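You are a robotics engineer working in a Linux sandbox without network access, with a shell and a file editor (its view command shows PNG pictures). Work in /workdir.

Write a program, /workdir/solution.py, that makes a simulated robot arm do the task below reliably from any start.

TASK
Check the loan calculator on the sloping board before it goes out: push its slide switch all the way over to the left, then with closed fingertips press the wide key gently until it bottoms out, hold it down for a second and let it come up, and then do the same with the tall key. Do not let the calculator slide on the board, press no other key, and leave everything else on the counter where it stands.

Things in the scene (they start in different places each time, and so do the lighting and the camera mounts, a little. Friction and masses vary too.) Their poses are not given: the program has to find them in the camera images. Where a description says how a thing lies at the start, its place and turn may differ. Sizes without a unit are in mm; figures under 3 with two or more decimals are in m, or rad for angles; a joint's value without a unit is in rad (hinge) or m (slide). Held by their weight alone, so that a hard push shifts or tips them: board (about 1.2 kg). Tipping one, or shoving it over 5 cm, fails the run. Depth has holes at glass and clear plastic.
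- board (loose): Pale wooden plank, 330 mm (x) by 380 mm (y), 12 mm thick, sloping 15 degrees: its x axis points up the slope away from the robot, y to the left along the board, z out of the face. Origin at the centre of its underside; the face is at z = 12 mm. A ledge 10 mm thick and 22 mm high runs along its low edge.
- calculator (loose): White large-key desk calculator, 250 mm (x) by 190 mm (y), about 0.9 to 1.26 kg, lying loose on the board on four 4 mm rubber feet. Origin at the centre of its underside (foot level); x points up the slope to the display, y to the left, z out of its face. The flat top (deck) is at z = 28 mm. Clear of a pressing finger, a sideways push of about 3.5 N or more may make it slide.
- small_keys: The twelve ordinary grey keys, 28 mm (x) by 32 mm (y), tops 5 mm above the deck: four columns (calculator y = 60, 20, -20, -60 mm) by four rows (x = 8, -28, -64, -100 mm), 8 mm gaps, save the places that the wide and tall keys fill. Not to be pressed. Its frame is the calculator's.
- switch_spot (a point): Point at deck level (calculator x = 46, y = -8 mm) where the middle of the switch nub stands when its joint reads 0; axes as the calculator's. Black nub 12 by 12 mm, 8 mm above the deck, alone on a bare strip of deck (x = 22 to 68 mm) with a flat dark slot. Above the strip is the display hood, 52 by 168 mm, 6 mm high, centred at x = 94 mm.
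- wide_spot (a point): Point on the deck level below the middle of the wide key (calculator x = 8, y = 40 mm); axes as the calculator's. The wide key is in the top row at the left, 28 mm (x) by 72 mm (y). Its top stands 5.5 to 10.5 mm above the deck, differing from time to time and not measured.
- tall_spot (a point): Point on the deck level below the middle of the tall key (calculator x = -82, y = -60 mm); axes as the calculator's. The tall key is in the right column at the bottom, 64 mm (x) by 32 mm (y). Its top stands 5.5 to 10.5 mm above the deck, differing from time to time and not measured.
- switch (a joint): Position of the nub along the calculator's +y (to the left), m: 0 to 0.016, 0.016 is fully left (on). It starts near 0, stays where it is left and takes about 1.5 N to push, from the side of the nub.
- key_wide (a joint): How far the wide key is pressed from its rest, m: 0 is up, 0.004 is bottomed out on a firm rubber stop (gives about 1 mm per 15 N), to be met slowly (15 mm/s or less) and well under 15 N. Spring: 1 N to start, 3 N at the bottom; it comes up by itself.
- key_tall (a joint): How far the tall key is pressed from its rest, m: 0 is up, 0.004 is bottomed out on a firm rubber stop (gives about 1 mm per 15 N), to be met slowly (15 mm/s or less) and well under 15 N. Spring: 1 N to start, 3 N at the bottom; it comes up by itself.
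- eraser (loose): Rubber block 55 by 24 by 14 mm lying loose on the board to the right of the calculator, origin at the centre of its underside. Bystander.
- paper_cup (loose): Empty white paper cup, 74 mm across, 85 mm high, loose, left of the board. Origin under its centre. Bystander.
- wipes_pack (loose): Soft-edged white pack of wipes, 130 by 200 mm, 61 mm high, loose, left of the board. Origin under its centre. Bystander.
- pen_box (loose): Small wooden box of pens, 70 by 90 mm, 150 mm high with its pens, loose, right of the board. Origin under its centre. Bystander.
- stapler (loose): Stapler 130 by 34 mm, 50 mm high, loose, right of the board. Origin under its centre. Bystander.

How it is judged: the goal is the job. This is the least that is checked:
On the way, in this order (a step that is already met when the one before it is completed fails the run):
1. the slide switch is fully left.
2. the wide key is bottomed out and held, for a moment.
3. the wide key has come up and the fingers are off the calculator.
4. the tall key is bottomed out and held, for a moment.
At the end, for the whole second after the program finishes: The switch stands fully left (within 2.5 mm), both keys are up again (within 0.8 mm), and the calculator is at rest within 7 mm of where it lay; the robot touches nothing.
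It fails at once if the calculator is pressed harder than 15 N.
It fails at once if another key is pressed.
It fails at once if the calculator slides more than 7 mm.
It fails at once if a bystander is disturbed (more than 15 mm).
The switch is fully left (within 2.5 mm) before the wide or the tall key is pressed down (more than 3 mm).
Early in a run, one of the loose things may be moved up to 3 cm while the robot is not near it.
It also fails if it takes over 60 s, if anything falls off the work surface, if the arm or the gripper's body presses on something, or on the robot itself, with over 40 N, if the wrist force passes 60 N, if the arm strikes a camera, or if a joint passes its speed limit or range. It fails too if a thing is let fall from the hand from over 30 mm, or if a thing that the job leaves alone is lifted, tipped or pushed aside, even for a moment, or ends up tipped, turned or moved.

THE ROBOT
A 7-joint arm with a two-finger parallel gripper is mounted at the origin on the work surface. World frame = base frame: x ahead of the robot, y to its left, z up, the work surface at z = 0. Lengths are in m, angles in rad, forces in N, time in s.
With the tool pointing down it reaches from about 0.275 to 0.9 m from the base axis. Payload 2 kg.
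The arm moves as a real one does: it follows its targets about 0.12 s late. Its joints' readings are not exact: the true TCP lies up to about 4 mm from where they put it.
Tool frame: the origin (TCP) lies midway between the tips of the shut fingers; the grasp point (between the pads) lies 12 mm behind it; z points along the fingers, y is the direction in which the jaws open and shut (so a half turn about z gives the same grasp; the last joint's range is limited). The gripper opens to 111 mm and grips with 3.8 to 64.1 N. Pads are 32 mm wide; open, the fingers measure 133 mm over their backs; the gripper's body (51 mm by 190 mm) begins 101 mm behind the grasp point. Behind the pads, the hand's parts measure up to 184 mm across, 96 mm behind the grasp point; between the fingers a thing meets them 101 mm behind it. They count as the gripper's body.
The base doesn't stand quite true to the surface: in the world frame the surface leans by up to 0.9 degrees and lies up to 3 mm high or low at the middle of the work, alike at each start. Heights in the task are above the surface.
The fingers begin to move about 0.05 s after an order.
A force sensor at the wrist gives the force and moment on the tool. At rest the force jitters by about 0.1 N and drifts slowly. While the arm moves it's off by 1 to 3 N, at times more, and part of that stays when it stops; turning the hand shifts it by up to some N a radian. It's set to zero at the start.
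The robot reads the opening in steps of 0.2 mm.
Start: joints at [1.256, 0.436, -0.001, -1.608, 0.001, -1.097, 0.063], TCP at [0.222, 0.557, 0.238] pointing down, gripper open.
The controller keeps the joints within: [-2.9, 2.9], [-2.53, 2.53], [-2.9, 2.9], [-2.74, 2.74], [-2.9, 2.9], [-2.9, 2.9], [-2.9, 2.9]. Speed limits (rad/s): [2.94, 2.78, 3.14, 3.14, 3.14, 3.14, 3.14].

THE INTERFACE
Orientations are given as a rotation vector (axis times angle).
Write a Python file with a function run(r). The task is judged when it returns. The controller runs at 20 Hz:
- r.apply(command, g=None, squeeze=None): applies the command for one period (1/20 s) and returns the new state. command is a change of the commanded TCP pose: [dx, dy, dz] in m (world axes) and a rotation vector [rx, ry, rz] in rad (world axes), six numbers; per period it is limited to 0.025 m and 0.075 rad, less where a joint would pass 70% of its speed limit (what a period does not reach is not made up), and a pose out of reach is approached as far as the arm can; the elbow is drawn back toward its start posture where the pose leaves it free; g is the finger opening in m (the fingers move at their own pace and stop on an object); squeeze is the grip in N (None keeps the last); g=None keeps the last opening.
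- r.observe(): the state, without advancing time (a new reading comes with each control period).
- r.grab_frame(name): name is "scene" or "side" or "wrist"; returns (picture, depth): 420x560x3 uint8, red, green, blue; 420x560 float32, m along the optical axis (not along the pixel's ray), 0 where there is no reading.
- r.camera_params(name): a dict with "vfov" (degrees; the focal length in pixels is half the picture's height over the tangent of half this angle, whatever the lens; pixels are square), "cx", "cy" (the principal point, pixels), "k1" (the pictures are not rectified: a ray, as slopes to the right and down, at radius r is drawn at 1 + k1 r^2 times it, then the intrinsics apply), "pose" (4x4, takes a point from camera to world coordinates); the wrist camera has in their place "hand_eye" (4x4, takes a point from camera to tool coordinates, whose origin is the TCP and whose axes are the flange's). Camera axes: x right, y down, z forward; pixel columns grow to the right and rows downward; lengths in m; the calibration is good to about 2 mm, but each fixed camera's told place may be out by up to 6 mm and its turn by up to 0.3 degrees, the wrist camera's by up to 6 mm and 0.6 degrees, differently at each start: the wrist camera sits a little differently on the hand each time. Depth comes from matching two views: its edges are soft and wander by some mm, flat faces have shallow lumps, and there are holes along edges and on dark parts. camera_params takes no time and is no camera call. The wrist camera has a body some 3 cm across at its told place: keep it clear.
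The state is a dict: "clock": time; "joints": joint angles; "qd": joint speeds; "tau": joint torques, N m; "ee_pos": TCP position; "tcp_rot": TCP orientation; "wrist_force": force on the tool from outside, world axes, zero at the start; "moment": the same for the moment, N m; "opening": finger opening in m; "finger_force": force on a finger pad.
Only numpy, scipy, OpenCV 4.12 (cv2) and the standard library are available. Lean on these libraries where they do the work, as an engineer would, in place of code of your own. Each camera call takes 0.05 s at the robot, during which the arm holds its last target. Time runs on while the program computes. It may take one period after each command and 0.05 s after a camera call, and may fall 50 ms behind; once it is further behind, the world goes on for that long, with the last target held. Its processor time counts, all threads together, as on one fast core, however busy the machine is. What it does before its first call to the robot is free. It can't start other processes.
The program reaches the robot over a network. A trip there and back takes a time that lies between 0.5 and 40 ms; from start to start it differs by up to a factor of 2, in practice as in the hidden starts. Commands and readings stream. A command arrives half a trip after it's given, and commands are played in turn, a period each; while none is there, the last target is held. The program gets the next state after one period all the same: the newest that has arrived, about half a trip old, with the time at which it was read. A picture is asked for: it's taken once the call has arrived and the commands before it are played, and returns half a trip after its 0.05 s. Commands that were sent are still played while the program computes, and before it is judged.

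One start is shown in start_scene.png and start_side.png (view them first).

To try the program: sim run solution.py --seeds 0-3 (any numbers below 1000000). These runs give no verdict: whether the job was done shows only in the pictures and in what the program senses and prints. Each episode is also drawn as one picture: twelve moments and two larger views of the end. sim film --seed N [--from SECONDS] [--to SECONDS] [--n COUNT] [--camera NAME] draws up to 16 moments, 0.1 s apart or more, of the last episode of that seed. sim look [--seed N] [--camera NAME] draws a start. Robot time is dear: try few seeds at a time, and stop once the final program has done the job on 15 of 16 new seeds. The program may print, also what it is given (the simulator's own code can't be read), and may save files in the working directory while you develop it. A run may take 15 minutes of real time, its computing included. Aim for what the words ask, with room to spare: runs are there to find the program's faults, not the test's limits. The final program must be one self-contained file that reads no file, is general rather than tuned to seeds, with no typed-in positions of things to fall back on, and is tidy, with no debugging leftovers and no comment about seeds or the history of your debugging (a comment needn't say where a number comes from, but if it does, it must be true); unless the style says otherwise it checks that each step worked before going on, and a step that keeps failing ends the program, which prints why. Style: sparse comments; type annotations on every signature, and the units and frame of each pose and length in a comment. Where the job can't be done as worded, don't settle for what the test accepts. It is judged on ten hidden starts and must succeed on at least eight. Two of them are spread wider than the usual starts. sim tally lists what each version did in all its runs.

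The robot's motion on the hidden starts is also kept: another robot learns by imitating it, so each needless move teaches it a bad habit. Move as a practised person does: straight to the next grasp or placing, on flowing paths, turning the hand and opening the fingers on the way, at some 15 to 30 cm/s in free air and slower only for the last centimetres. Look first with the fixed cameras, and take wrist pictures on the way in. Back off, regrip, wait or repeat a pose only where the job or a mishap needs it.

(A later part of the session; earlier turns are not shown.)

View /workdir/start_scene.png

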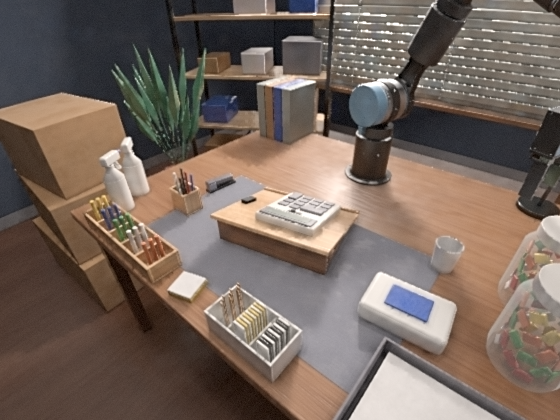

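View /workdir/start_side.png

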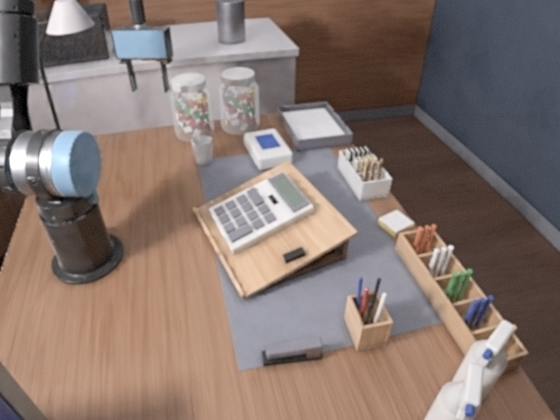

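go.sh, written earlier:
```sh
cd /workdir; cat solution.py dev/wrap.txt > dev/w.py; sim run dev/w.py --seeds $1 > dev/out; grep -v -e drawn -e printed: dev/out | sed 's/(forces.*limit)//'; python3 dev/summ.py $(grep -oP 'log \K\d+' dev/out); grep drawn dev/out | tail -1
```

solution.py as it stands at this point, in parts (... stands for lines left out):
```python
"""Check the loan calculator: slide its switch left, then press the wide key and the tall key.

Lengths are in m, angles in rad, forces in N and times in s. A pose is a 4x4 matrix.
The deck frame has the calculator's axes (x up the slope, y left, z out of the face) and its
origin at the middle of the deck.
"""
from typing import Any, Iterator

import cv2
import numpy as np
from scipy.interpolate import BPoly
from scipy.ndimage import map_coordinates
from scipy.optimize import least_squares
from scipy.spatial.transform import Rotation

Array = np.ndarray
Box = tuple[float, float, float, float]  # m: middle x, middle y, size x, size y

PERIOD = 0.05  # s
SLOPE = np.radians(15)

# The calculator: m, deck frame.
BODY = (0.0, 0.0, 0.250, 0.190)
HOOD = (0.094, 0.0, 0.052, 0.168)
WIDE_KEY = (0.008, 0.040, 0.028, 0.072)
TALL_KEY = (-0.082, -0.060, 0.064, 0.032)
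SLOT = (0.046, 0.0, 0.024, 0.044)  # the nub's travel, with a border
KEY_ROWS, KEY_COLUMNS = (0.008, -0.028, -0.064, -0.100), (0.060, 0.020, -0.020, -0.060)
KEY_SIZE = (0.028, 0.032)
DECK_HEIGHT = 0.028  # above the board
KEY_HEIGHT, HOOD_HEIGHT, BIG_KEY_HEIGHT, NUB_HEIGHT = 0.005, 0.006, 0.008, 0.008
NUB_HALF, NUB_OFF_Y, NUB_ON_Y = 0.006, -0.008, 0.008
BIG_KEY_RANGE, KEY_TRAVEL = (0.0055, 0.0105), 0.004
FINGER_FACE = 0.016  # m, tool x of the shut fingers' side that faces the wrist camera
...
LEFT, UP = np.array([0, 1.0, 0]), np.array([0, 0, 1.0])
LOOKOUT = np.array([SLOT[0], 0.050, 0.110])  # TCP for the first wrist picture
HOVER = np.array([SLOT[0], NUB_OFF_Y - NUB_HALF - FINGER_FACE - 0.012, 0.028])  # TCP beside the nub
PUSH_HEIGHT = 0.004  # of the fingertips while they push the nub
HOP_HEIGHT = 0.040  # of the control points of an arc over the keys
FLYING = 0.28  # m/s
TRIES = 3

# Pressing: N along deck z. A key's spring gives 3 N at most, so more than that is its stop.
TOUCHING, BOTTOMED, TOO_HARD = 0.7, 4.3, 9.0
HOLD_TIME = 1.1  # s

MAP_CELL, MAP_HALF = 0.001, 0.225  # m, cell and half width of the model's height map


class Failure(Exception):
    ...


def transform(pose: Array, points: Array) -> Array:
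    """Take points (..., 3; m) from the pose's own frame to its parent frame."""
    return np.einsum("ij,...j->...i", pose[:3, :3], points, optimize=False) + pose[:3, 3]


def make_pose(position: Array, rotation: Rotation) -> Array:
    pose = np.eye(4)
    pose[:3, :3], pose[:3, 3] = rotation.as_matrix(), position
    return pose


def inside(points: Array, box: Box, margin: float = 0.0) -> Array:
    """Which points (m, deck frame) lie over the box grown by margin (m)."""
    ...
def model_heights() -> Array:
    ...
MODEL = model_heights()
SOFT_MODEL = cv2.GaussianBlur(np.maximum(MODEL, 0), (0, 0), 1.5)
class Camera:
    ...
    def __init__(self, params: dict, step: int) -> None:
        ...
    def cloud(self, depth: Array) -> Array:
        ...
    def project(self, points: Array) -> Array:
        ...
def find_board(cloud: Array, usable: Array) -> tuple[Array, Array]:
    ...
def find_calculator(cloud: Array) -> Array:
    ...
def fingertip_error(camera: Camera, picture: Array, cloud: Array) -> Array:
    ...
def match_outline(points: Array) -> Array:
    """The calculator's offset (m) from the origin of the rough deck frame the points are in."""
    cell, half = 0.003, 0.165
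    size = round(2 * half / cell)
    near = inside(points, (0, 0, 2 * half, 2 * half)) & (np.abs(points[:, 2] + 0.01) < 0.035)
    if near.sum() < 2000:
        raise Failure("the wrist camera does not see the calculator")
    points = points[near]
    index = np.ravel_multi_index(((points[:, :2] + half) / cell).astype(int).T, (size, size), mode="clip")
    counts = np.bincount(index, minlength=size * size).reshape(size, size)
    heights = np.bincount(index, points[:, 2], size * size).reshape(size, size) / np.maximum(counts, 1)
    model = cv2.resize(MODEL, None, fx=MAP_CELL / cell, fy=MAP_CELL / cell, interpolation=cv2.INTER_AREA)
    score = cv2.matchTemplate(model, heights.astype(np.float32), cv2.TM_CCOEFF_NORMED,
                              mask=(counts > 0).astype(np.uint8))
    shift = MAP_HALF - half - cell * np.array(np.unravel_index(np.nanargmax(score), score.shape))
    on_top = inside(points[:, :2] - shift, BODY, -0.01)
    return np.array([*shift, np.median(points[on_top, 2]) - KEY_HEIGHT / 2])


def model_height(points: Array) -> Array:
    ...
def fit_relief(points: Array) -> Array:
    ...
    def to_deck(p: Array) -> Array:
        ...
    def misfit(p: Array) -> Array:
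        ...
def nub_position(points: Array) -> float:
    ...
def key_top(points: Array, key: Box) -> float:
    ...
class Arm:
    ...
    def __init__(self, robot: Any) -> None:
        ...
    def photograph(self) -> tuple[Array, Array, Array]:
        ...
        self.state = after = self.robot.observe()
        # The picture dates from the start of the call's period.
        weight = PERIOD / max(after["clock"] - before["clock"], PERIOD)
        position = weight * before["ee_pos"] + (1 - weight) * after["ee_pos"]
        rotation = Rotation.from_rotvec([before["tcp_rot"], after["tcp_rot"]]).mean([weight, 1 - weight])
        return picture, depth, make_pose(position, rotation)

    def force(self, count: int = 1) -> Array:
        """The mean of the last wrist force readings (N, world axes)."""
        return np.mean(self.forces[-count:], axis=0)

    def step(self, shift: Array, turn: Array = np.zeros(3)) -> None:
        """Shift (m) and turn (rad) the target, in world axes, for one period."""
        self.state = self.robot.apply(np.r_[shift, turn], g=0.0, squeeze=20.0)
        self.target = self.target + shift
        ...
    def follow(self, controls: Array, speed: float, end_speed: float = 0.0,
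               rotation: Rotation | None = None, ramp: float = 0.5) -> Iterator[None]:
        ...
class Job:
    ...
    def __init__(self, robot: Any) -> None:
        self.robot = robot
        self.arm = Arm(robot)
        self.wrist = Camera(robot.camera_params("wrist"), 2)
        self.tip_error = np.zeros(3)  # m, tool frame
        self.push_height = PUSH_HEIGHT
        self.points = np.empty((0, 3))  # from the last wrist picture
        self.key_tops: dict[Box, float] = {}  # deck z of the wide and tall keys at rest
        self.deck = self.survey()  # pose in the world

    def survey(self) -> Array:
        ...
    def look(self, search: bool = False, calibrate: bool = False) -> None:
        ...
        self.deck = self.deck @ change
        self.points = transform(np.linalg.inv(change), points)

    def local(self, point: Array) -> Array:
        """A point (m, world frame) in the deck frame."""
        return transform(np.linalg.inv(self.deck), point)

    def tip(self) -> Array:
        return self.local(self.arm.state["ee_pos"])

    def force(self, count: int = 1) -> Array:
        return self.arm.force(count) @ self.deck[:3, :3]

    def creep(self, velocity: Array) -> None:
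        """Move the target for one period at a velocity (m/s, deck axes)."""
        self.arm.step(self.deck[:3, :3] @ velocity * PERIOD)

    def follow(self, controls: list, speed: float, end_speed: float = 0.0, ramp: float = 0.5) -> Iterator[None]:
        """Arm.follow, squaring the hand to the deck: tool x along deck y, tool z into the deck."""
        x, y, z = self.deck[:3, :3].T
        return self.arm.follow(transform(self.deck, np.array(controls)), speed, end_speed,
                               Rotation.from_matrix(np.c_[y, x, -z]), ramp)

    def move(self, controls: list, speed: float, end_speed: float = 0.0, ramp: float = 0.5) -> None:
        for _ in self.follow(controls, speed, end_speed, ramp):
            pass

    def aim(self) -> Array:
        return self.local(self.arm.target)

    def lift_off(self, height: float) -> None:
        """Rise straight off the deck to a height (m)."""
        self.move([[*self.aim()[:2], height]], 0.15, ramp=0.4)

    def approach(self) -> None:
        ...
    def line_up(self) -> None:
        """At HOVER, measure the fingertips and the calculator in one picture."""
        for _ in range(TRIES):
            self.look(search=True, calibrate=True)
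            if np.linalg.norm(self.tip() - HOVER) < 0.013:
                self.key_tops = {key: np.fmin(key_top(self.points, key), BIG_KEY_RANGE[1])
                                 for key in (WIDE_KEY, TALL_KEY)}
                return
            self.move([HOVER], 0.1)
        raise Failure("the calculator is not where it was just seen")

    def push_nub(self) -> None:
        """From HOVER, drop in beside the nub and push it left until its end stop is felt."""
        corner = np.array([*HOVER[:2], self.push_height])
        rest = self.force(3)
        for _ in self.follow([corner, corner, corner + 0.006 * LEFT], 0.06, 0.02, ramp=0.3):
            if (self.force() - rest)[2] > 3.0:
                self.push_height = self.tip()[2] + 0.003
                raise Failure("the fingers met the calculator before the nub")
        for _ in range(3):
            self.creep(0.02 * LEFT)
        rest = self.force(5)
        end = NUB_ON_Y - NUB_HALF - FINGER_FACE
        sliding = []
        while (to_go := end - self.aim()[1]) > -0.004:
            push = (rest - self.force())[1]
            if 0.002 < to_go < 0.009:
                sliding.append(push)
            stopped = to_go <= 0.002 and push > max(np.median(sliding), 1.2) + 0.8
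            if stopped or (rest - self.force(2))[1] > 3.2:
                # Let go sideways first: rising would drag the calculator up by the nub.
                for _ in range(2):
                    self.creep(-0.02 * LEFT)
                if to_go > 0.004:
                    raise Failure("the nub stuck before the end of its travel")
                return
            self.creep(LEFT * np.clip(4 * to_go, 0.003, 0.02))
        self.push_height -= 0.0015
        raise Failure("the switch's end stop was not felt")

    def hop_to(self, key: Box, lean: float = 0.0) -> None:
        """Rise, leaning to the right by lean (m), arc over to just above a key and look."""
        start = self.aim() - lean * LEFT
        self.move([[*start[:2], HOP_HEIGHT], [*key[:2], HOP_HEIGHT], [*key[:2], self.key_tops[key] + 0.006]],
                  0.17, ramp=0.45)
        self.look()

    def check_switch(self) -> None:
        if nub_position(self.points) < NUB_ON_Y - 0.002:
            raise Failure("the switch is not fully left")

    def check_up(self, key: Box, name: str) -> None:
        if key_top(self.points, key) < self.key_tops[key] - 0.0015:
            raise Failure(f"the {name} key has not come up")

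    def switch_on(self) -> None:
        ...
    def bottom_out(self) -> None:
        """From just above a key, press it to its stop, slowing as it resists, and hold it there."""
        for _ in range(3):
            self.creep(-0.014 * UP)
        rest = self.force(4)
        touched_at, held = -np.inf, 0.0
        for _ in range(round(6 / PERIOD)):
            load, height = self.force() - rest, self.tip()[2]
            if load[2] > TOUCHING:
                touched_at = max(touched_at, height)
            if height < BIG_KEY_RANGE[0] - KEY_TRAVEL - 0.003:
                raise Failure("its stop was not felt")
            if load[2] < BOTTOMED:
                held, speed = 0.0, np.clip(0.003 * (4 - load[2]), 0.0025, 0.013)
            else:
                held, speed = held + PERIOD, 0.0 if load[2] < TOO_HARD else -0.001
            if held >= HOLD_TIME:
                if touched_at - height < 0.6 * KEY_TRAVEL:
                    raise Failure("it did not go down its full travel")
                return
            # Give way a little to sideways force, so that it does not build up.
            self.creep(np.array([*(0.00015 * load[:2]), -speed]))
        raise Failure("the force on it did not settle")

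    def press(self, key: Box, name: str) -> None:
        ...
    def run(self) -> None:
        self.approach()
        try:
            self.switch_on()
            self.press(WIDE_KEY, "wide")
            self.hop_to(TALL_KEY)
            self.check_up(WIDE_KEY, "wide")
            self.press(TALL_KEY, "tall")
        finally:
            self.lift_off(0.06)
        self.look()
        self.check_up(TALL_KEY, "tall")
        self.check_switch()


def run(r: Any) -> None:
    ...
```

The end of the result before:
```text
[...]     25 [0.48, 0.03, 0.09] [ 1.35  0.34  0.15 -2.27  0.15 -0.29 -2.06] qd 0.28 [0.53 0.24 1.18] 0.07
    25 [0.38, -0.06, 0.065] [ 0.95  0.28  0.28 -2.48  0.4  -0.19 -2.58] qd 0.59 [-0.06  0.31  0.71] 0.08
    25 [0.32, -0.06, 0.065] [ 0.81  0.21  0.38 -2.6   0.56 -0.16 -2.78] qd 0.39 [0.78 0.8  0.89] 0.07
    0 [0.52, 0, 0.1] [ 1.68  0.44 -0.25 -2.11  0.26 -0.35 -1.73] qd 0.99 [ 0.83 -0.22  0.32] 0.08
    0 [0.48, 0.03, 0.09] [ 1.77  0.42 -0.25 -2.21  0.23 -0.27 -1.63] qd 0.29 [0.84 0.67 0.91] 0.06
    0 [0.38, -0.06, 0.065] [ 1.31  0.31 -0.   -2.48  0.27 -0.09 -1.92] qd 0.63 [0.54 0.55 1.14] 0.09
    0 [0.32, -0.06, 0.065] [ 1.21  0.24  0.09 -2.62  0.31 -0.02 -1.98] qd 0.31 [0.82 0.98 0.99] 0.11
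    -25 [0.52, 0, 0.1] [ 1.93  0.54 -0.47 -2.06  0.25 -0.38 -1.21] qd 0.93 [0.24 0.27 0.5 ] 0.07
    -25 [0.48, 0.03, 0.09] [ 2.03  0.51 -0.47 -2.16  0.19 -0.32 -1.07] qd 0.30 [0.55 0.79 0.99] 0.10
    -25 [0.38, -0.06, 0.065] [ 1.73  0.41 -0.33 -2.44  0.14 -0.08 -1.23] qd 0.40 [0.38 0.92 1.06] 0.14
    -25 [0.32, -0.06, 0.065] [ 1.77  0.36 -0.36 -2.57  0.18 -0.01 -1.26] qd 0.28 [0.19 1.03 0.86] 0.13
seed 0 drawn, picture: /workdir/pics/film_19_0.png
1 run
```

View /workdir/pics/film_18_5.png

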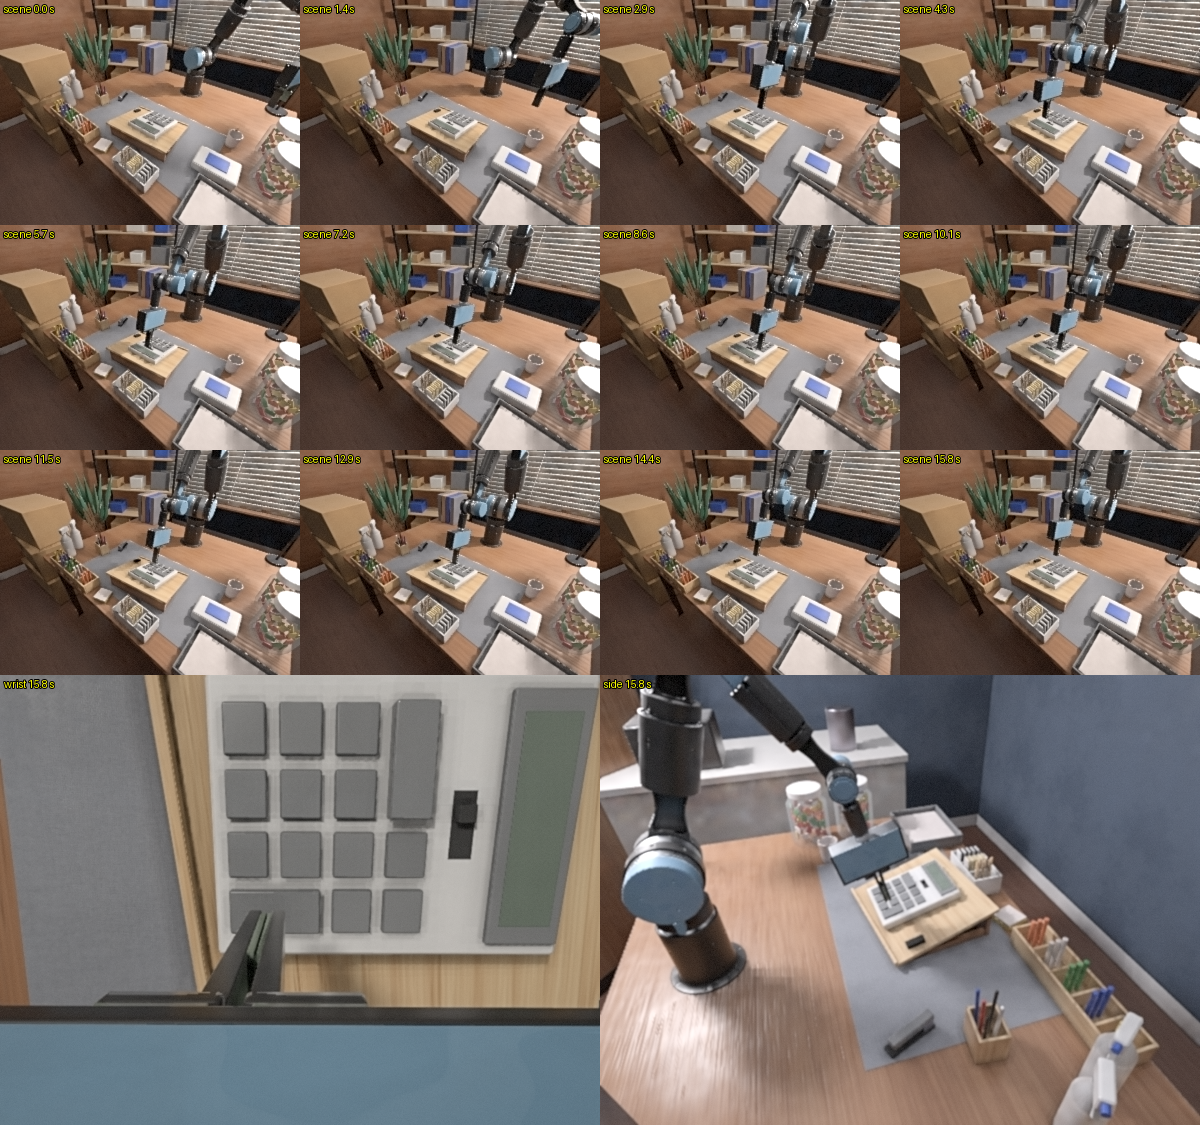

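```bash
cd /workdir; python3 - <<'E'
s=open('solution.py').read()
s=s.replace("np.clip(4 * to_go, 0.003, 0.02)","np.clip(4 * to_go + 0.002, 0.002, 0.02)")
s=s.replace("np.clip(0.003 * (4 - load[2]), 0.0025, 0.013)","np.clip(0.0035 * (3.2 - load[2]), 0.002, 0.012)")
s=s.replace("0.7, 4.3, 9.0","0.7, 4.3, 8.0")
open('solution.py','w').write(s)
E
cat > dev/t4.py <<'E'
import pickle,glob,sys
sys.path.insert(0,'.')
from solution import *
rng=np.random.default_rng(1); errs=[]
for f in glob.glob('dev/r_*.pkl'):
    L=pickle.load(open(f,'rb'))
    for k in (2,3):
        n,(im,dp),cp,s=L['pics'][k]; c=Camera(cp,2).cloud(dp); c=c[(c[...,2]>-.012)&~inside(c,(0,0,.044,.03))]
        W=transform(make_pose(s['ee_pos'],Rotation.from_rotvec(s['tcp_rot'])),c)
        def fit(T):
            p=transform(np.linalg.inv(T),W); sh=match_outline(p); return T@make_pose(sh,Rotation.identity())@fit_relief(p-sh)
        T0=fit(L['looks'][k-2][1])
        for _ in range(15):
            a=rng.uniform(0,7); T=T0@make_pose([.045*np.cos(a),.045*np.sin(a),rng.uniform(-.012,.012)],Rotation.from_rotvec(rng.uniform(-1,1,3)*[.025,.025,.09]))
            try: D=np.linalg.inv(T0)@fit(T); errs.append([k,np.linalg.norm(D[:3,3])*1000,np.degrees(Rotation.from_matrix(D[:3,:3]).magnitude())])
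            except Failure as e: print(f,k,e)
e=np.array(errs)
for k in (2,3): print(k,np.percentile(e[e[:,0]==k,1:],[50,90,97,100],axis=0).T.round(2))
E
python3 dev/t4.py
(cat solution.py dev/wrap.txt; cat <<'E'
PUSH_HEIGHT=0.0095
_ap=Job.approach; _sv=Job.survey
def sv(self): return _sv(self)@make_pose([.025,-.02,.005],Rotation.identity())
def ap(self):
    _ap(self); self.deck=self.deck@make_pose([-.02,.022,0],Rotation.identity()); self.move([HOVER],.1)
Job.survey=sv; Job.approach=ap
E
) > dev/inj.py; sim run dev/inj.py --seeds 6-7
```

```text
2 [[0.14 0.27 0.32 0.43]
 [0.08 0.16 0.18 0.28]]
3 [[0.1  0.2  0.24 0.29]
 [0.06 0.13 0.16 0.17]]
seed 6: ran (23.33 s)
  peaks (forces smoothed over 0.04 s; joint_speed as a share of its limit): {'wrist_N': 6.87, 'joint_speed': 0.31}
  printed:
    Switch: the switch's end stop was not felt
    Done: the switch is left, and both keys bottomed out and came up.
    log 61980
seed 7: ran (23.65 s)
  peaks (forces smoothed over 0.04 s; joint_speed as a share of its limit): {'wrist_N': 6.72, 'joint_speed': 0.25}
  printed:
    Switch: the switch's end stop was not felt
    Done: the switch is left, and both keys bottomed out and came up.
    log 76761
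seed 6 drawn, picture: /workdir/pics/film_21_6.png
seed 7 drawn, picture: /workdir/pics/film_21_7.png
2 run
```

```bash
cd /workdir; python3 - <<'E'
s=open('solution.py').read()
s=s.replace('''            self.switch_on()
            self.press(WIDE_KEY, "wide")''','''            self.switch_on()
            self.press(WIDE_KEY, "wide")''')
s=s.replace('''        self.deck = self.survey()  # pose in the world
''','''        self.deck = self.survey()  # pose in the world
        self.lay_at = self.deck[:3, 3]  # m, world frame: the deck's middle before it is touched
''')
s=s.replace('''                self.key_tops = {key''','''                self.lay_at = self.deck[:3, 3]
                self.key_tops = {key''')
s=s.replace('''        self.check_up(TALL_KEY, "tall")
        self.check_switch()
''','''        self.check_up(TALL_KEY, "tall")
        self.check_switch()
        if np.linalg.norm(self.local(self.lay_at)[:2]) > 0.005:
            raise Failure("the calculator has slid on the board")
''')
s=s.replace('''    def check_switch(self) -> None:
''','''    def check_switch(self) -> None:
        """A nub that does not show in the depth passes, as its end stop has been felt."""
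''')
s=s.replace('''    def tip(self) -> Array:
''','''    def tip(self) -> Array:
        """The TCP as read (m, deck frame)."""
''').replace('''    def aim(self) -> Array:
''','''    def aim(self) -> Array:
        """The TCP's target (m, deck frame)."""
''').replace('''    def force(self, count: int = 1) -> Array:
        return self.arm''','''    def force(self, count: int = 1) -> Array:
        """The mean of the last wrist force readings (N, deck axes)."""
        return self.arm''')
s=s.replace('''def make_pose(position: Array, rotation: Rotation) -> Array:
''','''def make_pose(position: Array, rotation: Rotation) -> Array:
    """A pose from a position (m) and a rotation, both in the parent frame."""
''').replace('''ramp: float = 0.5) -> None:
''','''ramp: float = 0.5) -> None:
        """Follow a curve (controls: m, deck frame) to its end."""
''').replace("controls: list,","controls: Sequence,").replace("import Any, Iterator","import Any, Iterator, Sequence").replace("rim_speed","edge_speed")
s=s.replace("        end = NUB_ON_Y - NUB_HALF - FINGER_FACE\n        sliding = []\n","        end = NUB_ON_Y - NUB_HALF - FINGER_FACE  # deck y of the TCP with the nub fully left\n        sliding = []  # pushes felt while the nub runs free\n")
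s=s.replace(", optimize=False","").replace("SLOPE = np.radians(15)\n","SLOPE = np.radians(15)  # of the board\n")
s=s.replace("    cell, half = 0.003, 0.165\n","    cell, half = 0.003, 0.165  # m\n")
s=s.replace('''    def follow(self, controls: Sequence, speed: float, end_speed: float = 0.0, ramp''','''    def follow(self, controls: Sequence, speed: float, end_speed: float = 0.0,
               ramp''')
open('solution.py','w').write(s)
E
cat solution.py; rm dev/r_*; sh dev/go.sh 100-107
```

```text
"""Check the loan calculator: slide its switch left, then press the wide key and the tall key.

Lengths are in m, angles in rad, forces in N and times in s. A pose is a 4x4 matrix.
The deck frame has the calculator's axes (x up the slope, y left, z out of the face) and its
origin at the middle of the deck.
"""
from typing import Any, Iterator, Sequence

import cv2
import numpy as np
from scipy.interpolate import BPoly
from scipy.ndimage import map_coordinates
from scipy.optimize import least_squares
from scipy.spatial.transform import Rotation

Array = np.ndarray
Box = tuple[float, float, float, float]  # m: middle x, middle y, size x, size y

PERIOD = 0.05  # s
SLOPE = np.radians(15)  # of the board

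# The calculator: m, deck frame.
BODY = (0.0, 0.0, 0.250, 0.190)
HOOD = (0.094, 0.0, 0.052, 0.168)
WIDE_KEY = (0.008, 0.040, 0.028, 0.072)
TALL_KEY = (-0.082, -0.060, 0.064, 0.032)
SLOT = (0.046, 0.0, 0.024, 0.044)  # the nub's travel, with a border
KEY_ROWS, KEY_COLUMNS = (0.008, -0.028, -0.064, -0.100), (0.060, 0.020, -0.020, -0.060)
KEY_SIZE = (0.028, 0.032)
DECK_HEIGHT = 0.028  # above the board
KEY_HEIGHT, HOOD_HEIGHT, BIG_KEY_HEIGHT, NUB_HEIGHT = 0.005, 0.006, 0.008, 0.008
NUB_HALF, NUB_OFF_Y, NUB_ON_Y = 0.006, -0.008, 0.008
BIG_KEY_RANGE, KEY_TRAVEL = (0.0055, 0.0105), 0.004

FINGER_FACE = 0.016  # m, tool x of the shut fingers' side that faces the wrist camera

# Motion: m, deck frame.
LEFT, UP = np.array([0, 1.0, 0]), np.array([0, 0, 1.0])
LOOKOUT = np.array([SLOT[0], 0.050, 0.110])  # TCP for the first wrist picture
HOVER = np.array([SLOT[0], NUB_OFF_Y - NUB_HALF - FINGER_FACE - 0.012, 0.028])  # TCP beside the nub
PUSH_HEIGHT = 0.004  # of the fingertips while they push the nub
HOP_HEIGHT = 0.040  # of the control points of an arc over the keys
FLYING = 0.28  # m/s
TRIES = 3

# Pressing: N along deck z. A key's spring gives 3 N at most, so more than that is its stop.
TOUCHING, BOTTOMED, TOO_HARD = 0.7, 4.3, 8.0
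HOLD_TIME = 1.1  # s

MAP_CELL, MAP_HALF = 0.001, 0.225  # m, cell and half width of the model's height map


class Failure(Exception):
    """A step did not work."""


def transform(pose: Array, points: Array) -> Array:
    """Take points (..., 3; m) from the pose's own frame to its parent frame."""
    return np.einsum("ij,...j->...i", pose[:3, :3], points) + pose[:3, 3]


def make_pose(position: Array, rotation: Rotation) -> Array:
    """A pose from a position (m) and a rotation, both in the parent frame."""
    pose = np.eye(4)
    pose[:3, :3], pose[:3, 3] = rotation.as_matrix(), position
    return pose


def inside(points: Array, box: Box, margin: float = 0.0) -> Array:
    """Which points (m, deck frame) lie over the box grown by margin (m)."""
    return ((np.abs(points[..., 0] - box[0]) < box[2] / 2 + margin)
            & (np.abs(points[..., 1] - box[1]) < box[3] / 2 + margin))


def model_heights() -> Array:
    """The calculator's height map (m, deck frame), rows along x and columns along y."""
    axis = np.arange(-MAP_HALF + MAP_CELL / 2, MAP_HALF, MAP_CELL)
    grid = np.stack(np.meshgrid(axis, axis, indexing="ij"), axis=-1)
    heights = np.where(inside(grid, BODY), 0.0, -DECK_HEIGHT)
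    for x in KEY_ROWS:
        for y in KEY_COLUMNS:
            heights[inside(grid, (x, y, *KEY_SIZE))] = KEY_HEIGHT
    heights[inside(grid, WIDE_KEY) | inside(grid, TALL_KEY)] = BIG_KEY_HEIGHT
    heights[inside(grid, HOOD)] = HOOD_HEIGHT
    return heights.astype(np.float32)


MODEL = model_heights()
SOFT_MODEL = cv2.GaussianBlur(np.maximum(MODEL, 0), (0, 0), 1.5)


class Camera:
    """A camera's lens model. mount is its pose in the world, or in the tool frame at the wrist."""

    def __init__(self, params: dict, step: int) -> None:
        self.mount = np.array(params["pose"] if "pose" in params else params["hand_eye"])
        focal = 210 / np.tan(np.radians(params["vfov"]) / 2)
        self.matrix = np.array([[focal, 0, params["cx"]], [0, focal, params["cy"]], [0, 0, 1]])
        self.distortion = np.array([params["k1"], 0, 0, 0])
        self.step = step
        pixels = np.dstack(np.meshgrid(np.arange(0., 560, step), np.arange(0., 420, step)))
        slopes = cv2.undistortPoints(pixels.reshape(-1, 1, 2), self.matrix, self.distortion)
        self.rays = np.dstack([slopes.reshape(pixels.shape), np.ones(pixels.shape[:2])])

    def cloud(self, depth: Array) -> Array:
        """Points (m, the mount's parent frame) for every step-th pixel, NaN without a reading."""
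        depth = depth[::self.step, ::self.step, None]
        return cv2.transform(self.rays * np.where(depth > 0, depth, np.nan), self.mount[:3])

    def project(self, points: Array) -> Array:
        """Pixels (column, row) of points (n, 3; m, the mount's parent frame)."""
        local = transform(np.linalg.inv(self.mount), points)
        return cv2.projectPoints(local, np.zeros(3), np.zeros(3), self.matrix, self.distortion)[0][:, 0]


def find_board(cloud: Array, usable: Array) -> tuple[Array, Array]:
    """A point (m) on the board's face and the face's normal, both in the world frame."""
    smooth = cv2.GaussianBlur(cloud, (3, 3), 2)
    normals = np.cross(np.gradient(smooth, axis=0)[usable], np.gradient(smooth, axis=1)[usable])
    tilt = np.arctan2(np.hypot(normals[:, 0], normals[:, 1]), normals[:, 2])
    points = cloud[usable][np.abs(tilt - SLOPE) < 0.12]
    if len(points) < 100:
        raise Failure("no sloping board in view")
    rng = np.random.default_rng(0)
    a, b, c = rng.choice(points, (3, 600))
    normals = np.cross(b - a, c - a)
    normals *= np.sign(normals[:, 2:]) / (np.linalg.norm(normals, axis=1, keepdims=True) + 1e-12)
    heights = np.einsum("pi,ni->pn", rng.choice(points, 500), normals) - (a * normals).sum(1)
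    # The deck votes for the plane below it, so that it is not itself taken for the board.
    votes = (np.abs(heights) < 0.003).sum(0) + 0.5 * (np.abs(heights - DECK_HEIGHT - 0.003) < 0.006).sum(0)
    best = np.argmax(votes * (np.abs(np.arccos(normals[:, 2]) - SLOPE) < 0.06))
    point, normal = a[best], normals[best]
    for _ in range(3):
        face = points[np.abs((points - point) @ normal) < 0.003]
        point, normal = face.mean(0), np.linalg.eigh(np.cov(face.T))[1][:, 0]
    return point, normal * np.sign(normal[2])


def find_calculator(cloud: Array) -> Array:
    """The deck's rough pose in the world, from a fixed camera's cloud (m, world frame)."""
    reach = np.hypot(cloud[..., 0], cloud[..., 1])
    usable = (reach > 0.2) & (reach < 1.0) & (cloud[..., 2] > 0.015) & (cloud[..., 2] < 0.2)
    point, normal = find_board(cloud, usable)
    left = np.cross(normal, [0, 0, 1.0])
    left /= np.linalg.norm(left)
    board = make_pose(point, Rotation.from_matrix(np.c_[np.cross(left, normal), left, normal]))
    local = cv2.transform(cloud, np.linalg.inv(board)[:3])
    raised = usable & (np.abs(local[..., 2] - DECK_HEIGHT - 0.004) < 0.012)
    filled = cv2.morphologyEx(raised.astype(np.uint8), cv2.MORPH_CLOSE, np.ones((2, 2)))
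    count, labels = cv2.connectedComponents(cv2.morphologyEx(filled, cv2.MORPH_OPEN, np.ones((3, 3))))
    for label in range(1, count):
        blob = local[raised & (labels == label), :2].astype(np.float32)
        if len(blob) < 100:
            continue
        middle, size, degrees = cv2.minAreaRect(blob)
        if np.allclose(sorted(size, reverse=True), BODY[2:], atol=0.03):
            yaw = (degrees + (90 if size[0] > size[1] else 0)) % 180 - 90
            return board @ make_pose([*middle, DECK_HEIGHT], Rotation.from_euler("z", yaw, degrees=True))
    raise Failure("nothing of the calculator's size on the board")


def fingertip_error(camera: Camera, picture: Array, cloud: Array) -> Array:
    """Where the shut fingers' tips appear less where they are (m, tool frame)."""
    side = cloud[inside(cloud, (FINGER_FACE, 0, 0.028, 0.044)) & (np.abs(cloud[..., 2] + 0.028) < 0.018)]
    if len(side) < 50:
        raise Failure("the wrist camera does not see the fingers")
    side = side[np.abs(side[:, 0] - np.median(side[:, 0])) < 0.0015]
    y = np.percentile(side[:, 1], [4, 96]).mean()
    x = np.median(side[np.abs(side[:, 1] - y) > 0.004, 0])
    # Depth is soft at edges, so the tips' end is read from the dark fingers' outline.
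    z = np.linspace(-0.014, 0.014, 113)
    lines = np.stack(np.meshgrid(x, y + np.array([-0.007, -0.006, 0.006, 0.007]), z), axis=-1)
    pixels = camera.project(lines.reshape(-1, 3))
    grey = map_coordinates(picture[..., 1], pixels.T[::-1], output=float, order=1)
    rise = np.gradient(grey.reshape(-1, len(z)).mean(0))
    weights = np.maximum(rise - 0.4 * rise.max(), 0)
    return np.array([x - FINGER_FACE, y, np.average(z, weights=weights)])


def match_outline(points: Array) -> Array:
    """The calculator's offset (m) from the origin of the rough deck frame the points are in."""
    cell, half = 0.003, 0.165  # m
    size = round(2 * half / cell)
    near = inside(points, (0, 0, 2 * half, 2 * half)) & (np.abs(points[:, 2] + 0.01) < 0.035)
    if near.sum() < 2000:
        raise Failure("the wrist camera does not see the calculator")
    points = points[near]
    index = np.ravel_multi_index(((points[:, :2] + half) / cell).astype(int).T, (size, size), mode="clip")
    counts = np.bincount(index, minlength=size * size).reshape(size, size)
    heights = np.bincount(index, points[:, 2], size * size).reshape(size, size) / np.maximum(counts, 1)
    model = cv2.resize(MODEL, None, fx=MAP_CELL / cell, fy=MAP_CELL / cell, interpolation=cv2.INTER_AREA)
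    score = cv2.matchTemplate(model, heights.astype(np.float32), cv2.TM_CCOEFF_NORMED,
                              mask=(counts > 0).astype(np.uint8))
    shift = MAP_HALF - half - cell * np.array(np.unravel_index(np.nanargmax(score), score.shape))
    on_top = inside(points[:, :2] - shift, BODY, -0.01)
    return np.array([*shift, np.median(points[on_top, 2]) - KEY_HEIGHT / 2])


def model_height(points: Array) -> Array:
    """The blurred model's height (m) under points (m, deck frame)."""
    return map_coordinates(SOFT_MODEL, (points[:, :2].T + MAP_HALF) / MAP_CELL - 0.5, output=float, order=1)


def fit_relief(points: Array) -> Array:
    """The deck's pose in the nearly right deck frame the points (m) are in, from keys and hood."""
    unknown = inside(points, SLOT) | inside(points, WIDE_KEY, 0.003) | inside(points, TALL_KEY, 0.003)
    points = points[inside(points, BODY, -0.007) & ~unknown & (np.abs(points[:, 2] - 0.003) < 0.012)]
    if len(points) < 1500:
        raise Failure("the wrist camera sees too little of the calculator")
    points = np.random.default_rng(0).choice(points, 3000)

    def to_deck(p: Array) -> Array:
        return make_pose(p[:3], Rotation.from_rotvec(p[3:6]))

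    def misfit(p: Array) -> Array:
        moved = transform(to_deck(p), points)
        return moved[:, 2] - model_height(moved * (1 + p[6]))  # p[6] is the depth's scale error

    fit = least_squares(misfit, np.zeros(7), loss="soft_l1", f_scale=0.001,
                        x_scale=[1, 1, 1, 10, 10, 10, 10], ftol=1e-3, gtol=None, max_nfev=15)
    if np.median(np.abs(fit.fun)) > 0.0013:
        raise Failure("what the wrist camera sees does not fit the calculator")
    return np.linalg.inv(to_deck(fit.x))


def nub_position(points: Array) -> float:
    """The nub's middle (m, deck y), from its left edge among points (m, deck frame); NaN if unseen."""
    top = points[inside(points, SLOT) & (np.abs(points[:, 2] - NUB_HEIGHT) < 0.003)]
    return float(np.percentile(top[:, 1], 97)) - NUB_HALF if len(top) > 12 else np.nan


def key_top(points: Array, key: Box) -> float:
    """A key's height (m, deck z) among points (m, deck frame); NaN if it does not show."""
    top = points[inside(points, key, -0.005) & (np.abs(points[:, 2] - BIG_KEY_HEIGHT) < 0.007)]
    return float(np.median(top[:, 2])) if len(top) > 20 else np.nan


class Arm:
    """Streams TCP targets (m, world frame) with the fingers shut and keeps the newest readings."""

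    def __init__(self, robot: Any) -> None:
        self.robot = robot
        self.state = robot.observe()
        self.target = np.array(self.state["ee_pos"])
        self.rotation = Rotation.from_rotvec(self.state["tcp_rot"])
        self.speed = 0.0  # m/s, of the target
        self.forces = [np.array(self.state["wrist_force"])]

    def photograph(self) -> tuple[Array, Array, Array]:
        """A wrist picture, its depth (m) and the TCP's pose in the world when it was taken."""
        before = self.state
        picture, depth = self.robot.grab_frame("wrist")
        self.state = after = self.robot.observe()
        # The picture dates from the start of the call's period.
        weight = PERIOD / max(after["clock"] - before["clock"], PERIOD)
        position = weight * before["ee_pos"] + (1 - weight) * after["ee_pos"]
        rotation = Rotation.from_rotvec([before["tcp_rot"], after["tcp_rot"]]).mean([weight, 1 - weight])
        return picture, depth, make_pose(position, rotation)

    def force(self, count: int = 1) -> Array:
        """The mean of the last wrist force readings (N, world axes)."""
        return np.mean(self.forces[-count:], axis=0)

    def step(self, shift: Array, turn: Array = np.zeros(3)) -> None:
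        """Shift (m) and turn (rad) the target, in world axes, for one period."""
        self.state = self.robot.apply(np.r_[shift, turn], g=0.0, squeeze=20.0)
        self.target = self.target + shift
        self.rotation = Rotation.from_rotvec(turn) * self.rotation
        self.speed = np.linalg.norm(shift) / PERIOD
        self.forces.append(np.array(self.state["wrist_force"]))

    def follow(self, controls: Array, speed: float, end_speed: float = 0.0,
               rotation: Rotation | None = None, ramp: float = 0.5) -> Iterator[None]:
        """Run along a Bezier curve from the target (controls: m, world frame), yielding each period.

        The speed (m/s) is eased in and out over ramp (s), and the hand turns to rotation on the way.
        """
        curve = BPoly(np.vstack([self.target, controls])[:, None], [0, 1])(np.linspace(0, 1, 200))
        arc = np.r_[0, np.cumsum(np.linalg.norm(np.diff(curve, axis=0), axis=1))]
        turn = np.zeros(3) if rotation is None else (rotation * self.rotation.inv()).as_rotvec()
        duration = arc[-1] / speed + ramp * (1 - (self.speed + end_speed) / (2 * speed))
        count = int(np.ceil(max(duration, np.linalg.norm(turn) / 0.5) / PERIOD))
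        phase = (np.arange(count) + 0.5) / count
        share = min(0.5, ramp / (count * PERIOD))
        speeds = np.full(count, speed)
        for edge_speed, nearness in ((self.speed, phase), (end_speed, 1 - phase)):
            speeds += (edge_speed - speed) * np.cos(np.pi / 2 * np.minimum(nearness / share, 1)) ** 2
        turns = np.sin(np.pi * phase) ** 2
        for distance, part in zip(np.cumsum(speeds) / speeds.sum() * arc[-1], turns / turns.sum()):
            point = np.array([np.interp(distance, arc, axis) for axis in curve.T])
            self.step(point - self.target, part * turn)
< truncated lines 292-311 >
... poses, reasons = [], []
        for name in ("side", "scene") * 3:
            cloud = Camera(self.robot.camera_params(name), 2).cloud(self.robot.grab_frame(name)[1])
            try:
                poses.append(find_calculator(cloud))
            except Failure as failure:
                reasons.append(f"{name} camera: {failure}")
            if poses and name == "scene":
                poses = np.array(poses)
                return make_pose(poses[:, :3, 3].mean(0), Rotation.from_matrix(poses[:, :3, :3]).mean())
        raise Failure("; ".join(reasons[-2:]))

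    def look(self, search: bool = False, calibrate: bool = False) -> None:
        """Refit the deck's pose to a wrist picture.

        search looks some cm around the last pose; calibrate needs bare deck behind the fingertips.
        """
        picture, depth, tool = self.arm.photograph()
        cloud = self.wrist.cloud(depth)
        if calibrate:
            self.tip_error = fingertip_error(self.wrist, picture, cloud)
        cloud -= self.tip_error
        cloud = cloud[(cloud[..., 2] > -0.012) & ~inside(cloud, (0, 0, 0.044, 0.030))]
        points = transform(np.linalg.inv(self.deck) @ tool, cloud)
        shift = match_outline(points) if search else np.zeros(3)
        change = make_pose(shift, Rotation.identity()) @ fit_relief(points - shift)
        self.deck = self.deck @ change
        self.points = transform(np.linalg.inv(change), points)

    def local(self, point: Array) -> Array:
        """A point (m, world frame) in the deck frame."""
        return transform(np.linalg.inv(self.deck), point)

    def tip(self) -> Array:
        """The TCP as read (m, deck frame)."""
        return self.local(self.arm.state["ee_pos"])

    def force(self, count: int = 1) -> Array:
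        """The mean of the last wrist force readings (N, deck axes)."""
        return self.arm.force(count) @ self.deck[:3, :3]

    def creep(self, velocity: Array) -> None:
        """Move the target for one period at a velocity (m/s, deck axes)."""
        self.arm.step(self.deck[:3, :3] @ velocity * PERIOD)

    def follow(self, controls: Sequence, speed: float, end_speed: float = 0.0,
               ramp: float = 0.5) -> Iterator[None]:
        """Arm.follow, squaring the hand to the deck: tool x along deck y, tool z into the deck."""
        x, y, z = self.deck[:3, :3].T
        return self.arm.follow(transform(self.deck, np.array(controls)), speed, end_speed,
                               Rotation.from_matrix(np.c_[y, x, -z]), ramp)

    def move(self, controls: Sequence, speed: float, end_speed: float = 0.0, ramp: float = 0.5) -> None:
        """Follow a curve (controls: m, deck frame) to its end."""
        for _ in self.follow(controls, speed, end_speed, ramp):
            pass

    def aim(self) -> Array:
        """The TCP's target (m, deck frame)."""
        return self.local(self.arm.target)

    def lift_off(self, height: float) -> None:
        """Rise straight off the deck to a height (m)."""
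        self.move([[*self.aim()[:2], height]], 0.15, ramp=0.4)

    def approach(self) -> None:
        """Fly in to HOVER, finding the calculator with the wrist camera on the way."""
        heading = np.array([0, -0.04, -0.015])
        self.move([LOOKOUT - 3 * heading, LOOKOUT], FLYING, 0.14, ramp=0.6)
        try:
            self.look(search=True)
        except Failure as failure:
            print(f"Looking again: {failure}")
            self.lift_off(LOOKOUT[2] + 0.02)
            self.deck = self.survey()
        self.move([self.aim() + heading, HOVER + 0.03 * UP, HOVER], 0.17)

    def line_up(self) -> None:
        """At HOVER, measure the fingertips and the calculator in one picture."""
        for _ in range(TRIES):
            self.look(search=True, calibrate=True)
            if np.linalg.norm(self.tip() - HOVER) < 0.013:
                self.lay_at = self.deck[:3, 3]
                self.key_tops = {key: np.fmin(key_top(self.points, key), BIG_KEY_RANGE[1])
                                 for key in (WIDE_KEY, TALL_KEY)}
                return
            self.move([HOVER], 0.1)
        raise Failure("the calculator is not where it was just seen")

    def push_nub(self) -> None:
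        """From HOVER, drop in beside the nub and push it left until its end stop is felt."""
        corner = np.array([*HOVER[:2], self.push_height])
        rest = self.force(3)
        for _ in self.follow([corner, corner, corner + 0.006 * LEFT], 0.06, 0.02, ramp=0.3):
            if (self.force() - rest)[2] > 3.0:
                self.push_height = self.tip()[2] + 0.003
                raise Failure("the fingers met the calculator before the nub")
        for _ in range(3):
            self.creep(0.02 * LEFT)
        rest = self.force(5)
        end = NUB_ON_Y - NUB_HALF - FINGER_FACE  # deck y of the TCP with the nub fully left
        sliding = []  # pushes felt while the nub runs free
        while (to_go := end - self.aim()[1]) > -0.004:
            push = (rest - self.force())[1]
            if 0.002 < to_go < 0.009:
                sliding.append(push)
            stopped = to_go <= 0.002 and push > max(np.median(sliding), 1.2) + 0.8
            if stopped or (rest - self.force(2))[1] > 3.2:
                # Let go sideways first: rising would drag the calculator up by the nub.
                for _ in range(2):
                    self.creep(-0.02 * LEFT)
                if to_go > 0.004:
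                    raise Failure("the nub stuck before the end of its travel")
                return
            self.creep(LEFT * np.clip(4 * to_go + 0.002, 0.002, 0.02))
        self.push_height -= 0.0015
        raise Failure("the switch's end stop was not felt")

    def hop_to(self, key: Box, lean: float = 0.0) -> None:
        """Rise, leaning to the right by lean (m), arc over to just above a key and look."""
        start = self.aim() - lean * LEFT
        self.move([[*start[:2], HOP_HEIGHT], [*key[:2], HOP_HEIGHT], [*key[:2], self.key_tops[key] + 0.006]],
                  0.17, ramp=0.45)
        self.look()

    def check_switch(self) -> None:
        """A nub that does not show in the depth passes, as its end stop has been felt."""
        if nub_position(self.points) < NUB_ON_Y - 0.002:
            raise Failure("the switch is not fully left")

    def check_up(self, key: Box, name: str) -> None:
        if key_top(self.points, key) < self.key_tops[key] - 0.0015:
            raise Failure(f"the {name} key has not come up")

    def switch_on(self) -> None:
        """From HOVER, slide the switch left and end above the wide key."""
        for _ in range(TRIES):
            try:
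                self.line_up()
                self.push_nub()
                self.hop_to(WIDE_KEY, lean=0.01)
                self.check_switch()
                return
            except Failure as failure:
                print(f"Switch: {failure}")
                self.move([[*self.aim()[:2], HOP_HEIGHT], [*HOVER[:2], HOP_HEIGHT], HOVER], 0.1)
        raise Failure(f"the switch was not set in {TRIES} tries")

    def bottom_out(self) -> None:
        """From just above a key, press it to its stop, slowing as it resists, and hold it there."""
        for _ in range(3):
            self.creep(-0.014 * UP)
        rest = self.force(4)
        touched_at, held = -np.inf, 0.0
        for _ in range(round(6 / PERIOD)):
            load, height = self.force() - rest, self.tip()[2]
            if load[2] > TOUCHING:
                touched_at = max(touched_at, height)
            if height < BIG_KEY_RANGE[0] - KEY_TRAVEL - 0.003:
                raise Failure("its stop was not felt")
            if load[2] < BOTTOMED:
                held, speed = 0.0, np.clip(0.0035 * (3.2 - load[2]), 0.002, 0.012)
            else:
                held, speed = held + PERIOD, 0.0 if load[2] < TOO_HARD else -0.001
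            if held >= HOLD_TIME:
                if touched_at - height < 0.6 * KEY_TRAVEL:
                    raise Failure("it did not go down its full travel")
                return
            # Give way a little to sideways force, so that it does not build up.
            self.creep(np.array([*(0.00015 * load[:2]), -speed]))
        raise Failure("the force on it did not settle")

    def press(self, key: Box, name: str) -> None:
        """From just above a key, press and hold it; the next move lets it come up."""
        for _ in range(TRIES):
            try:
                if np.linalg.norm(self.aim()[:2] - key[:2]) > 0.004:
                    raise Failure("the fingers are not over its middle")
                self.bottom_out()
                return
            except Failure as failure:
                print(f"The {name} key: {failure}")
                self.hop_to(key)
        raise Failure(f"the {name} key was not pressed in {TRIES} tries")

    def run(self) -> None:
        self.approach()
        try:
            self.switch_on()
            self.press(WIDE_KEY, "wide")
            self.hop_to(TALL_KEY)
            self.check_up(WIDE_KEY, "wide")
            self.press(TALL_KEY, "tall")
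        finally:
            self.lift_off(0.06)
        self.look()
        self.check_up(TALL_KEY, "tall")
        self.check_switch()
        if np.linalg.norm(self.local(self.lay_at)[:2]) > 0.005:
            raise Failure("the calculator has slid on the board")


def run(r: Any) -> None:
    cv2.setNumThreads(1)
    try:
        Job(r).run()
        print("Done: the switch is left, and both keys bottomed out and came up.")
    except Failure as failure:
        print(f"Stopped: {failure}")
seed 100: ran (16.78 s)
  peaks : {'wrist_N': 6.55, 'joint_speed': 0.28}
    Done: the switch is left, and both keys bottomed out and came up.
    log 13064
seed 101: ran (16.23 s)
  peaks : {'wrist_N': 7.19, 'joint_speed': 0.37}
    Done: the switch is left, and both keys bottomed out and came up.
    log 07637
seed 102: ran (16.97 s)
  peaks : {'wrist_N': 6.55, 'joint_speed': 0.22}
    Done: the switch is left, and both keys bottomed out and came up.
    log 64660
seed 103: ran (16.62 s)
  peaks : {'wrist_N': 9.21, 'joint_speed': 0.37}
    Done: the switch is left, and both keys bottomed out and came up.
    log 47871
seed 104: ran (16.43 s)
  peaks : {'wrist_N': 6.76, 'joint_speed': 0.23}
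    Done: the switch is left, and both keys bottomed out and came up.
    log 18625
seed 105: ran (15.82 s)
  peaks : {'wrist_N': 7.67, 'joint_speed': 0.25}
    Done: the switch is left, and both keys bottomed out and came up.
    log 55796
seed 106: ran (16.61 s)
  peaks : {'wrist_N': 8.14, 'joint_speed': 0.3}
    Done: the switch is left, and both keys bottomed out and came up.
    log 84385
seed 107: ran (16.37 s)
  peaks : {'wrist_N': 5.86, 'joint_speed': 0.32}
    Done: the switch is left, and both keys bottomed out and came up.
    log 74252
8 run
13064 pos [598.3 -13.5  86.9] yaw 8 tiperr [-4.1  0.4 -1.9] vmax 0.29 q6max -0.31 q7min -2.04 maxdt 0.12
   deck shifts [ 0.2 -5.5  1.6] [-0.8 -0.5  0.1] [-0.3 -0.2  0.7] [-0.3 -0.3  0.5] nub [-6.7  8.8  7.9  7.5]
   push: plateau 1.9 early-peak 2.2 peak 3.3 stop_y -13.5 zmin 3.7 z 4.7
   key: h 9.7 touch-h 1.0 end-(h-4.2) 0.9 hold 6.2..6.7 lat 1.2 v@stop 2.0 dur 2.5 held 1.05 xy [ 8.4 40.1]
   key: h 7.6 touch-h 1.1 end-(h-4.2) 1.4 hold 5.9..6.5 lat 2.5 v@stop 2.1 dur 2.6 held 1.05 xy [-82.4 -59.9]
07637 pos [554.6  28.5  82.9] yaw 20 tiperr [-3.4  1.4 -3.6] vmax 0.28 q6max -0.32 q7min -2.34 maxdt 0.12
   deck shifts [ 2.4 -4.1  4.0] [ 0.4 -0.1  0.6] [-0.3  1.3  0.2] [-0.0  1.1  0.2] nub [-4.9  8.7  8.1  8.0]
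   push: plateau 1.8 early-peak 2.6 peak 3.9 stop_y -13.6 zmin 3.7 z 4.8
   key: h 6.2 touch-h 1.3 end-(h-4.2) 1.5 hold 6.4..7.5 lat 0.8 v@stop 2.2 dur 2.5 held 1.05 xy [ 8.6 40.3]
   key: h 9.4 touch-h 1.1 end-(h-4.2) 1.6 hold 5.4..6.1 lat 2.4 v@stop 2.5 dur 2.3 held 1.05 xy [-81.4 -59.0]
64660 pos [635.2   4.9  84.6] yaw -1 tiperr [1.6 0.4 4.7] vmax 0.29 q6max -0.30 q7min -1.70 maxdt 0.12
   deck shifts [ 1.5  0.1 -5.2] [ 0.5 -0.5  0.4] [0.3 0.8 0.9] [0.3 0.9 0.6] nub [-6.7  8.8  7.3  7.6]
   push: plateau 1.7 early-peak 2.4 peak 3.1 stop_y -13.7 zmin 3.4 z 4.8
   key: h 8.0 touch-h 0.4 end-(h-4.2) 0.8 hold 5.7..6.2 lat 2.0 v@stop 1.9 dur 2.9 held 1.00 xy [ 8.4 40.0]
   key: h 7.9 touch-h 1.1 end-(h-4.2) 1.5 hold 6.2..6.7 lat 2.4 v@stop 1.9 dur 2.8 held 1.05 xy [-81.3 -59.9]
47871 pos [ 486.9 -128.5   86.3] yaw 7 tiperr [-3.1  3.8 -1.3] vmax 0.28 q6max -0.30 q7min -2.54 maxdt 0.12
   deck shifts [ 4.4 -3.9  1.9] [ 0.2 -0.5  0.7] [0.5 0.2 0.1] [0.3 0.1 0.3] nub [-7.9  8.9  7.6  7.4]
   push: plateau 1.7 early-peak 1.9 peak 3.4 stop_y -13.5 zmin 3.8 z 4.6
   key: h 10.3 touch-h 1.7 end-(h-4.2) 1.3 hold 6.6..9.4 lat 1.0 v@stop 1.9 dur 2.8 held 1.05 xy [ 8.4 40.3]
   key: h 7.6 touch-h 1.3 end-(h-4.2) 1.3 hold 6.1..6.5 lat 2.5 v@stop 1.9 dur 2.5 held 1.00 xy [-81.5 -59.5]
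18625 pos [627.3 116.7  83.7] yaw 4 tiperr [-3.5 -0.4 -2.0] vmax 0.29 q6max -0.28 q7min -1.58 maxdt 0.12
   deck shifts [ 0.3 -3.6  1.7] [ 0.1 -0.5  0.2] [-0.1  0.4  0.7] [0.3 0.2 0.8] nub [-5.6  8.6  7.8  8.2]
   push: plateau 1.7 early-peak 2.0 peak 3.2 stop_y -13.8 zmin 3.7 z 4.7
   key: h 6.2 touch-h 0.6 end-(h-4.2) 0.6 hold 6.0..6.6 lat 3.3 v@stop 2.1 dur 2.7 held 1.05 xy [ 8.4 39.9]
   key: h 6.4 touch-h 1.3 end-(h-4.2) 1.4 hold 5.6..6.1 lat 1.8 v@stop 2.0 dur 2.6 held 1.00 xy [-81.6 -60.2]
55796 pos [592.9  50.4  83.3] yaw 4 tiperr [ 0.2  6.0 -2.4] vmax 0.29 q6max -0.26 q7min -1.76 maxdt 0.12
   deck shifts [7.3 0.0 2.1] [ 0.8 -0.2  0.0] [-0.1  1.6 -0.1] [-0.1  1.5 -0.0] nub [-6.8  8.4  7.6  7.7]
   push: plateau 1.6 early-peak 2.1 peak 2.7 stop_y -13.8 zmin 3.9 z 4.7
   key: h 7.4 touch-h 0.9 end-(h-4.2) 0.9 hold 6.6..6.8 lat 1.8 v@stop 2.2 dur 2.5 held 1.05 xy [ 8.5 40.1]
   key: h 8.9 touch-h 0.4 end-(h-4.2) 1.4 hold 5.9..6.4 lat 3.7 v@stop 2.4 dur 2.2 held 1.00 xy [-80.9 -59.3]
84385 pos [541.9 -55.6  87.8] yaw 4 tiperr [-0.3  1.5 -2.4] vmax 0.29 q6max -0.30 q7min -2.19 maxdt 0.11
   deck shifts [ 1.0 -0.9  2.1] [ 0.1 -0.7  0.0] [ 0.6  0.0 -0.5] [ 0.2  0.0 -0.8] nub [-5.7  8.6  7.6  7.0]
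   push: plateau 1.5 early-peak 1.9 peak 3.4 stop_y -13.7 zmin 3.8 z 4.6
   key: h 9.7 touch-h -0.1 end-(h-4.2) 0.1 hold 6.4..8.3 lat 1.1 v@stop 2.0 dur 2.6 held 1.05 xy [ 8.5 40.3]
   key: h 8.8 touch-h -0.0 end-(h-4.2) -0.1 hold 6.0..6.4 lat 2.4 v@stop 1.7 dur 2.8 held 1.05 xy [-81.3 -60.1]
74252 pos [585.7 117.2  85.4] yaw 20 tiperr [-0.7  2.2  1.8] vmax 0.29 q6max -0.31 q7min -1.99 maxdt 0.12
   deck shifts [ 2.7 -2.0 -2.9] [ 0.6 -0.5 -0.4] [ 0.3  1.2 -0.3] [-0.0  1.3 -0.6] nub [-7.6  8.7  7.0  7.7]
   push: plateau 1.4 early-peak 1.6 peak 2.5 stop_y -14.1 zmin 3.7 z 4.6
   key: h 7.5 touch-h -0.1 end-(h-4.2) -0.0 hold 5.1..5.6 lat 3.9 v@stop 2.0 dur 2.8 held 1.00 xy [ 8.4 39.9]
   key: h 10.0 touch-h -0.2 end-(h-4.2) 0.1 hold 6.0..6.5 lat 1.2 v@stop 2.0 dur 2.9 held 1.05 xy [-80.9 -59.9]
seed 107 drawn, picture: /workdir/pics/film_29_107.png
```

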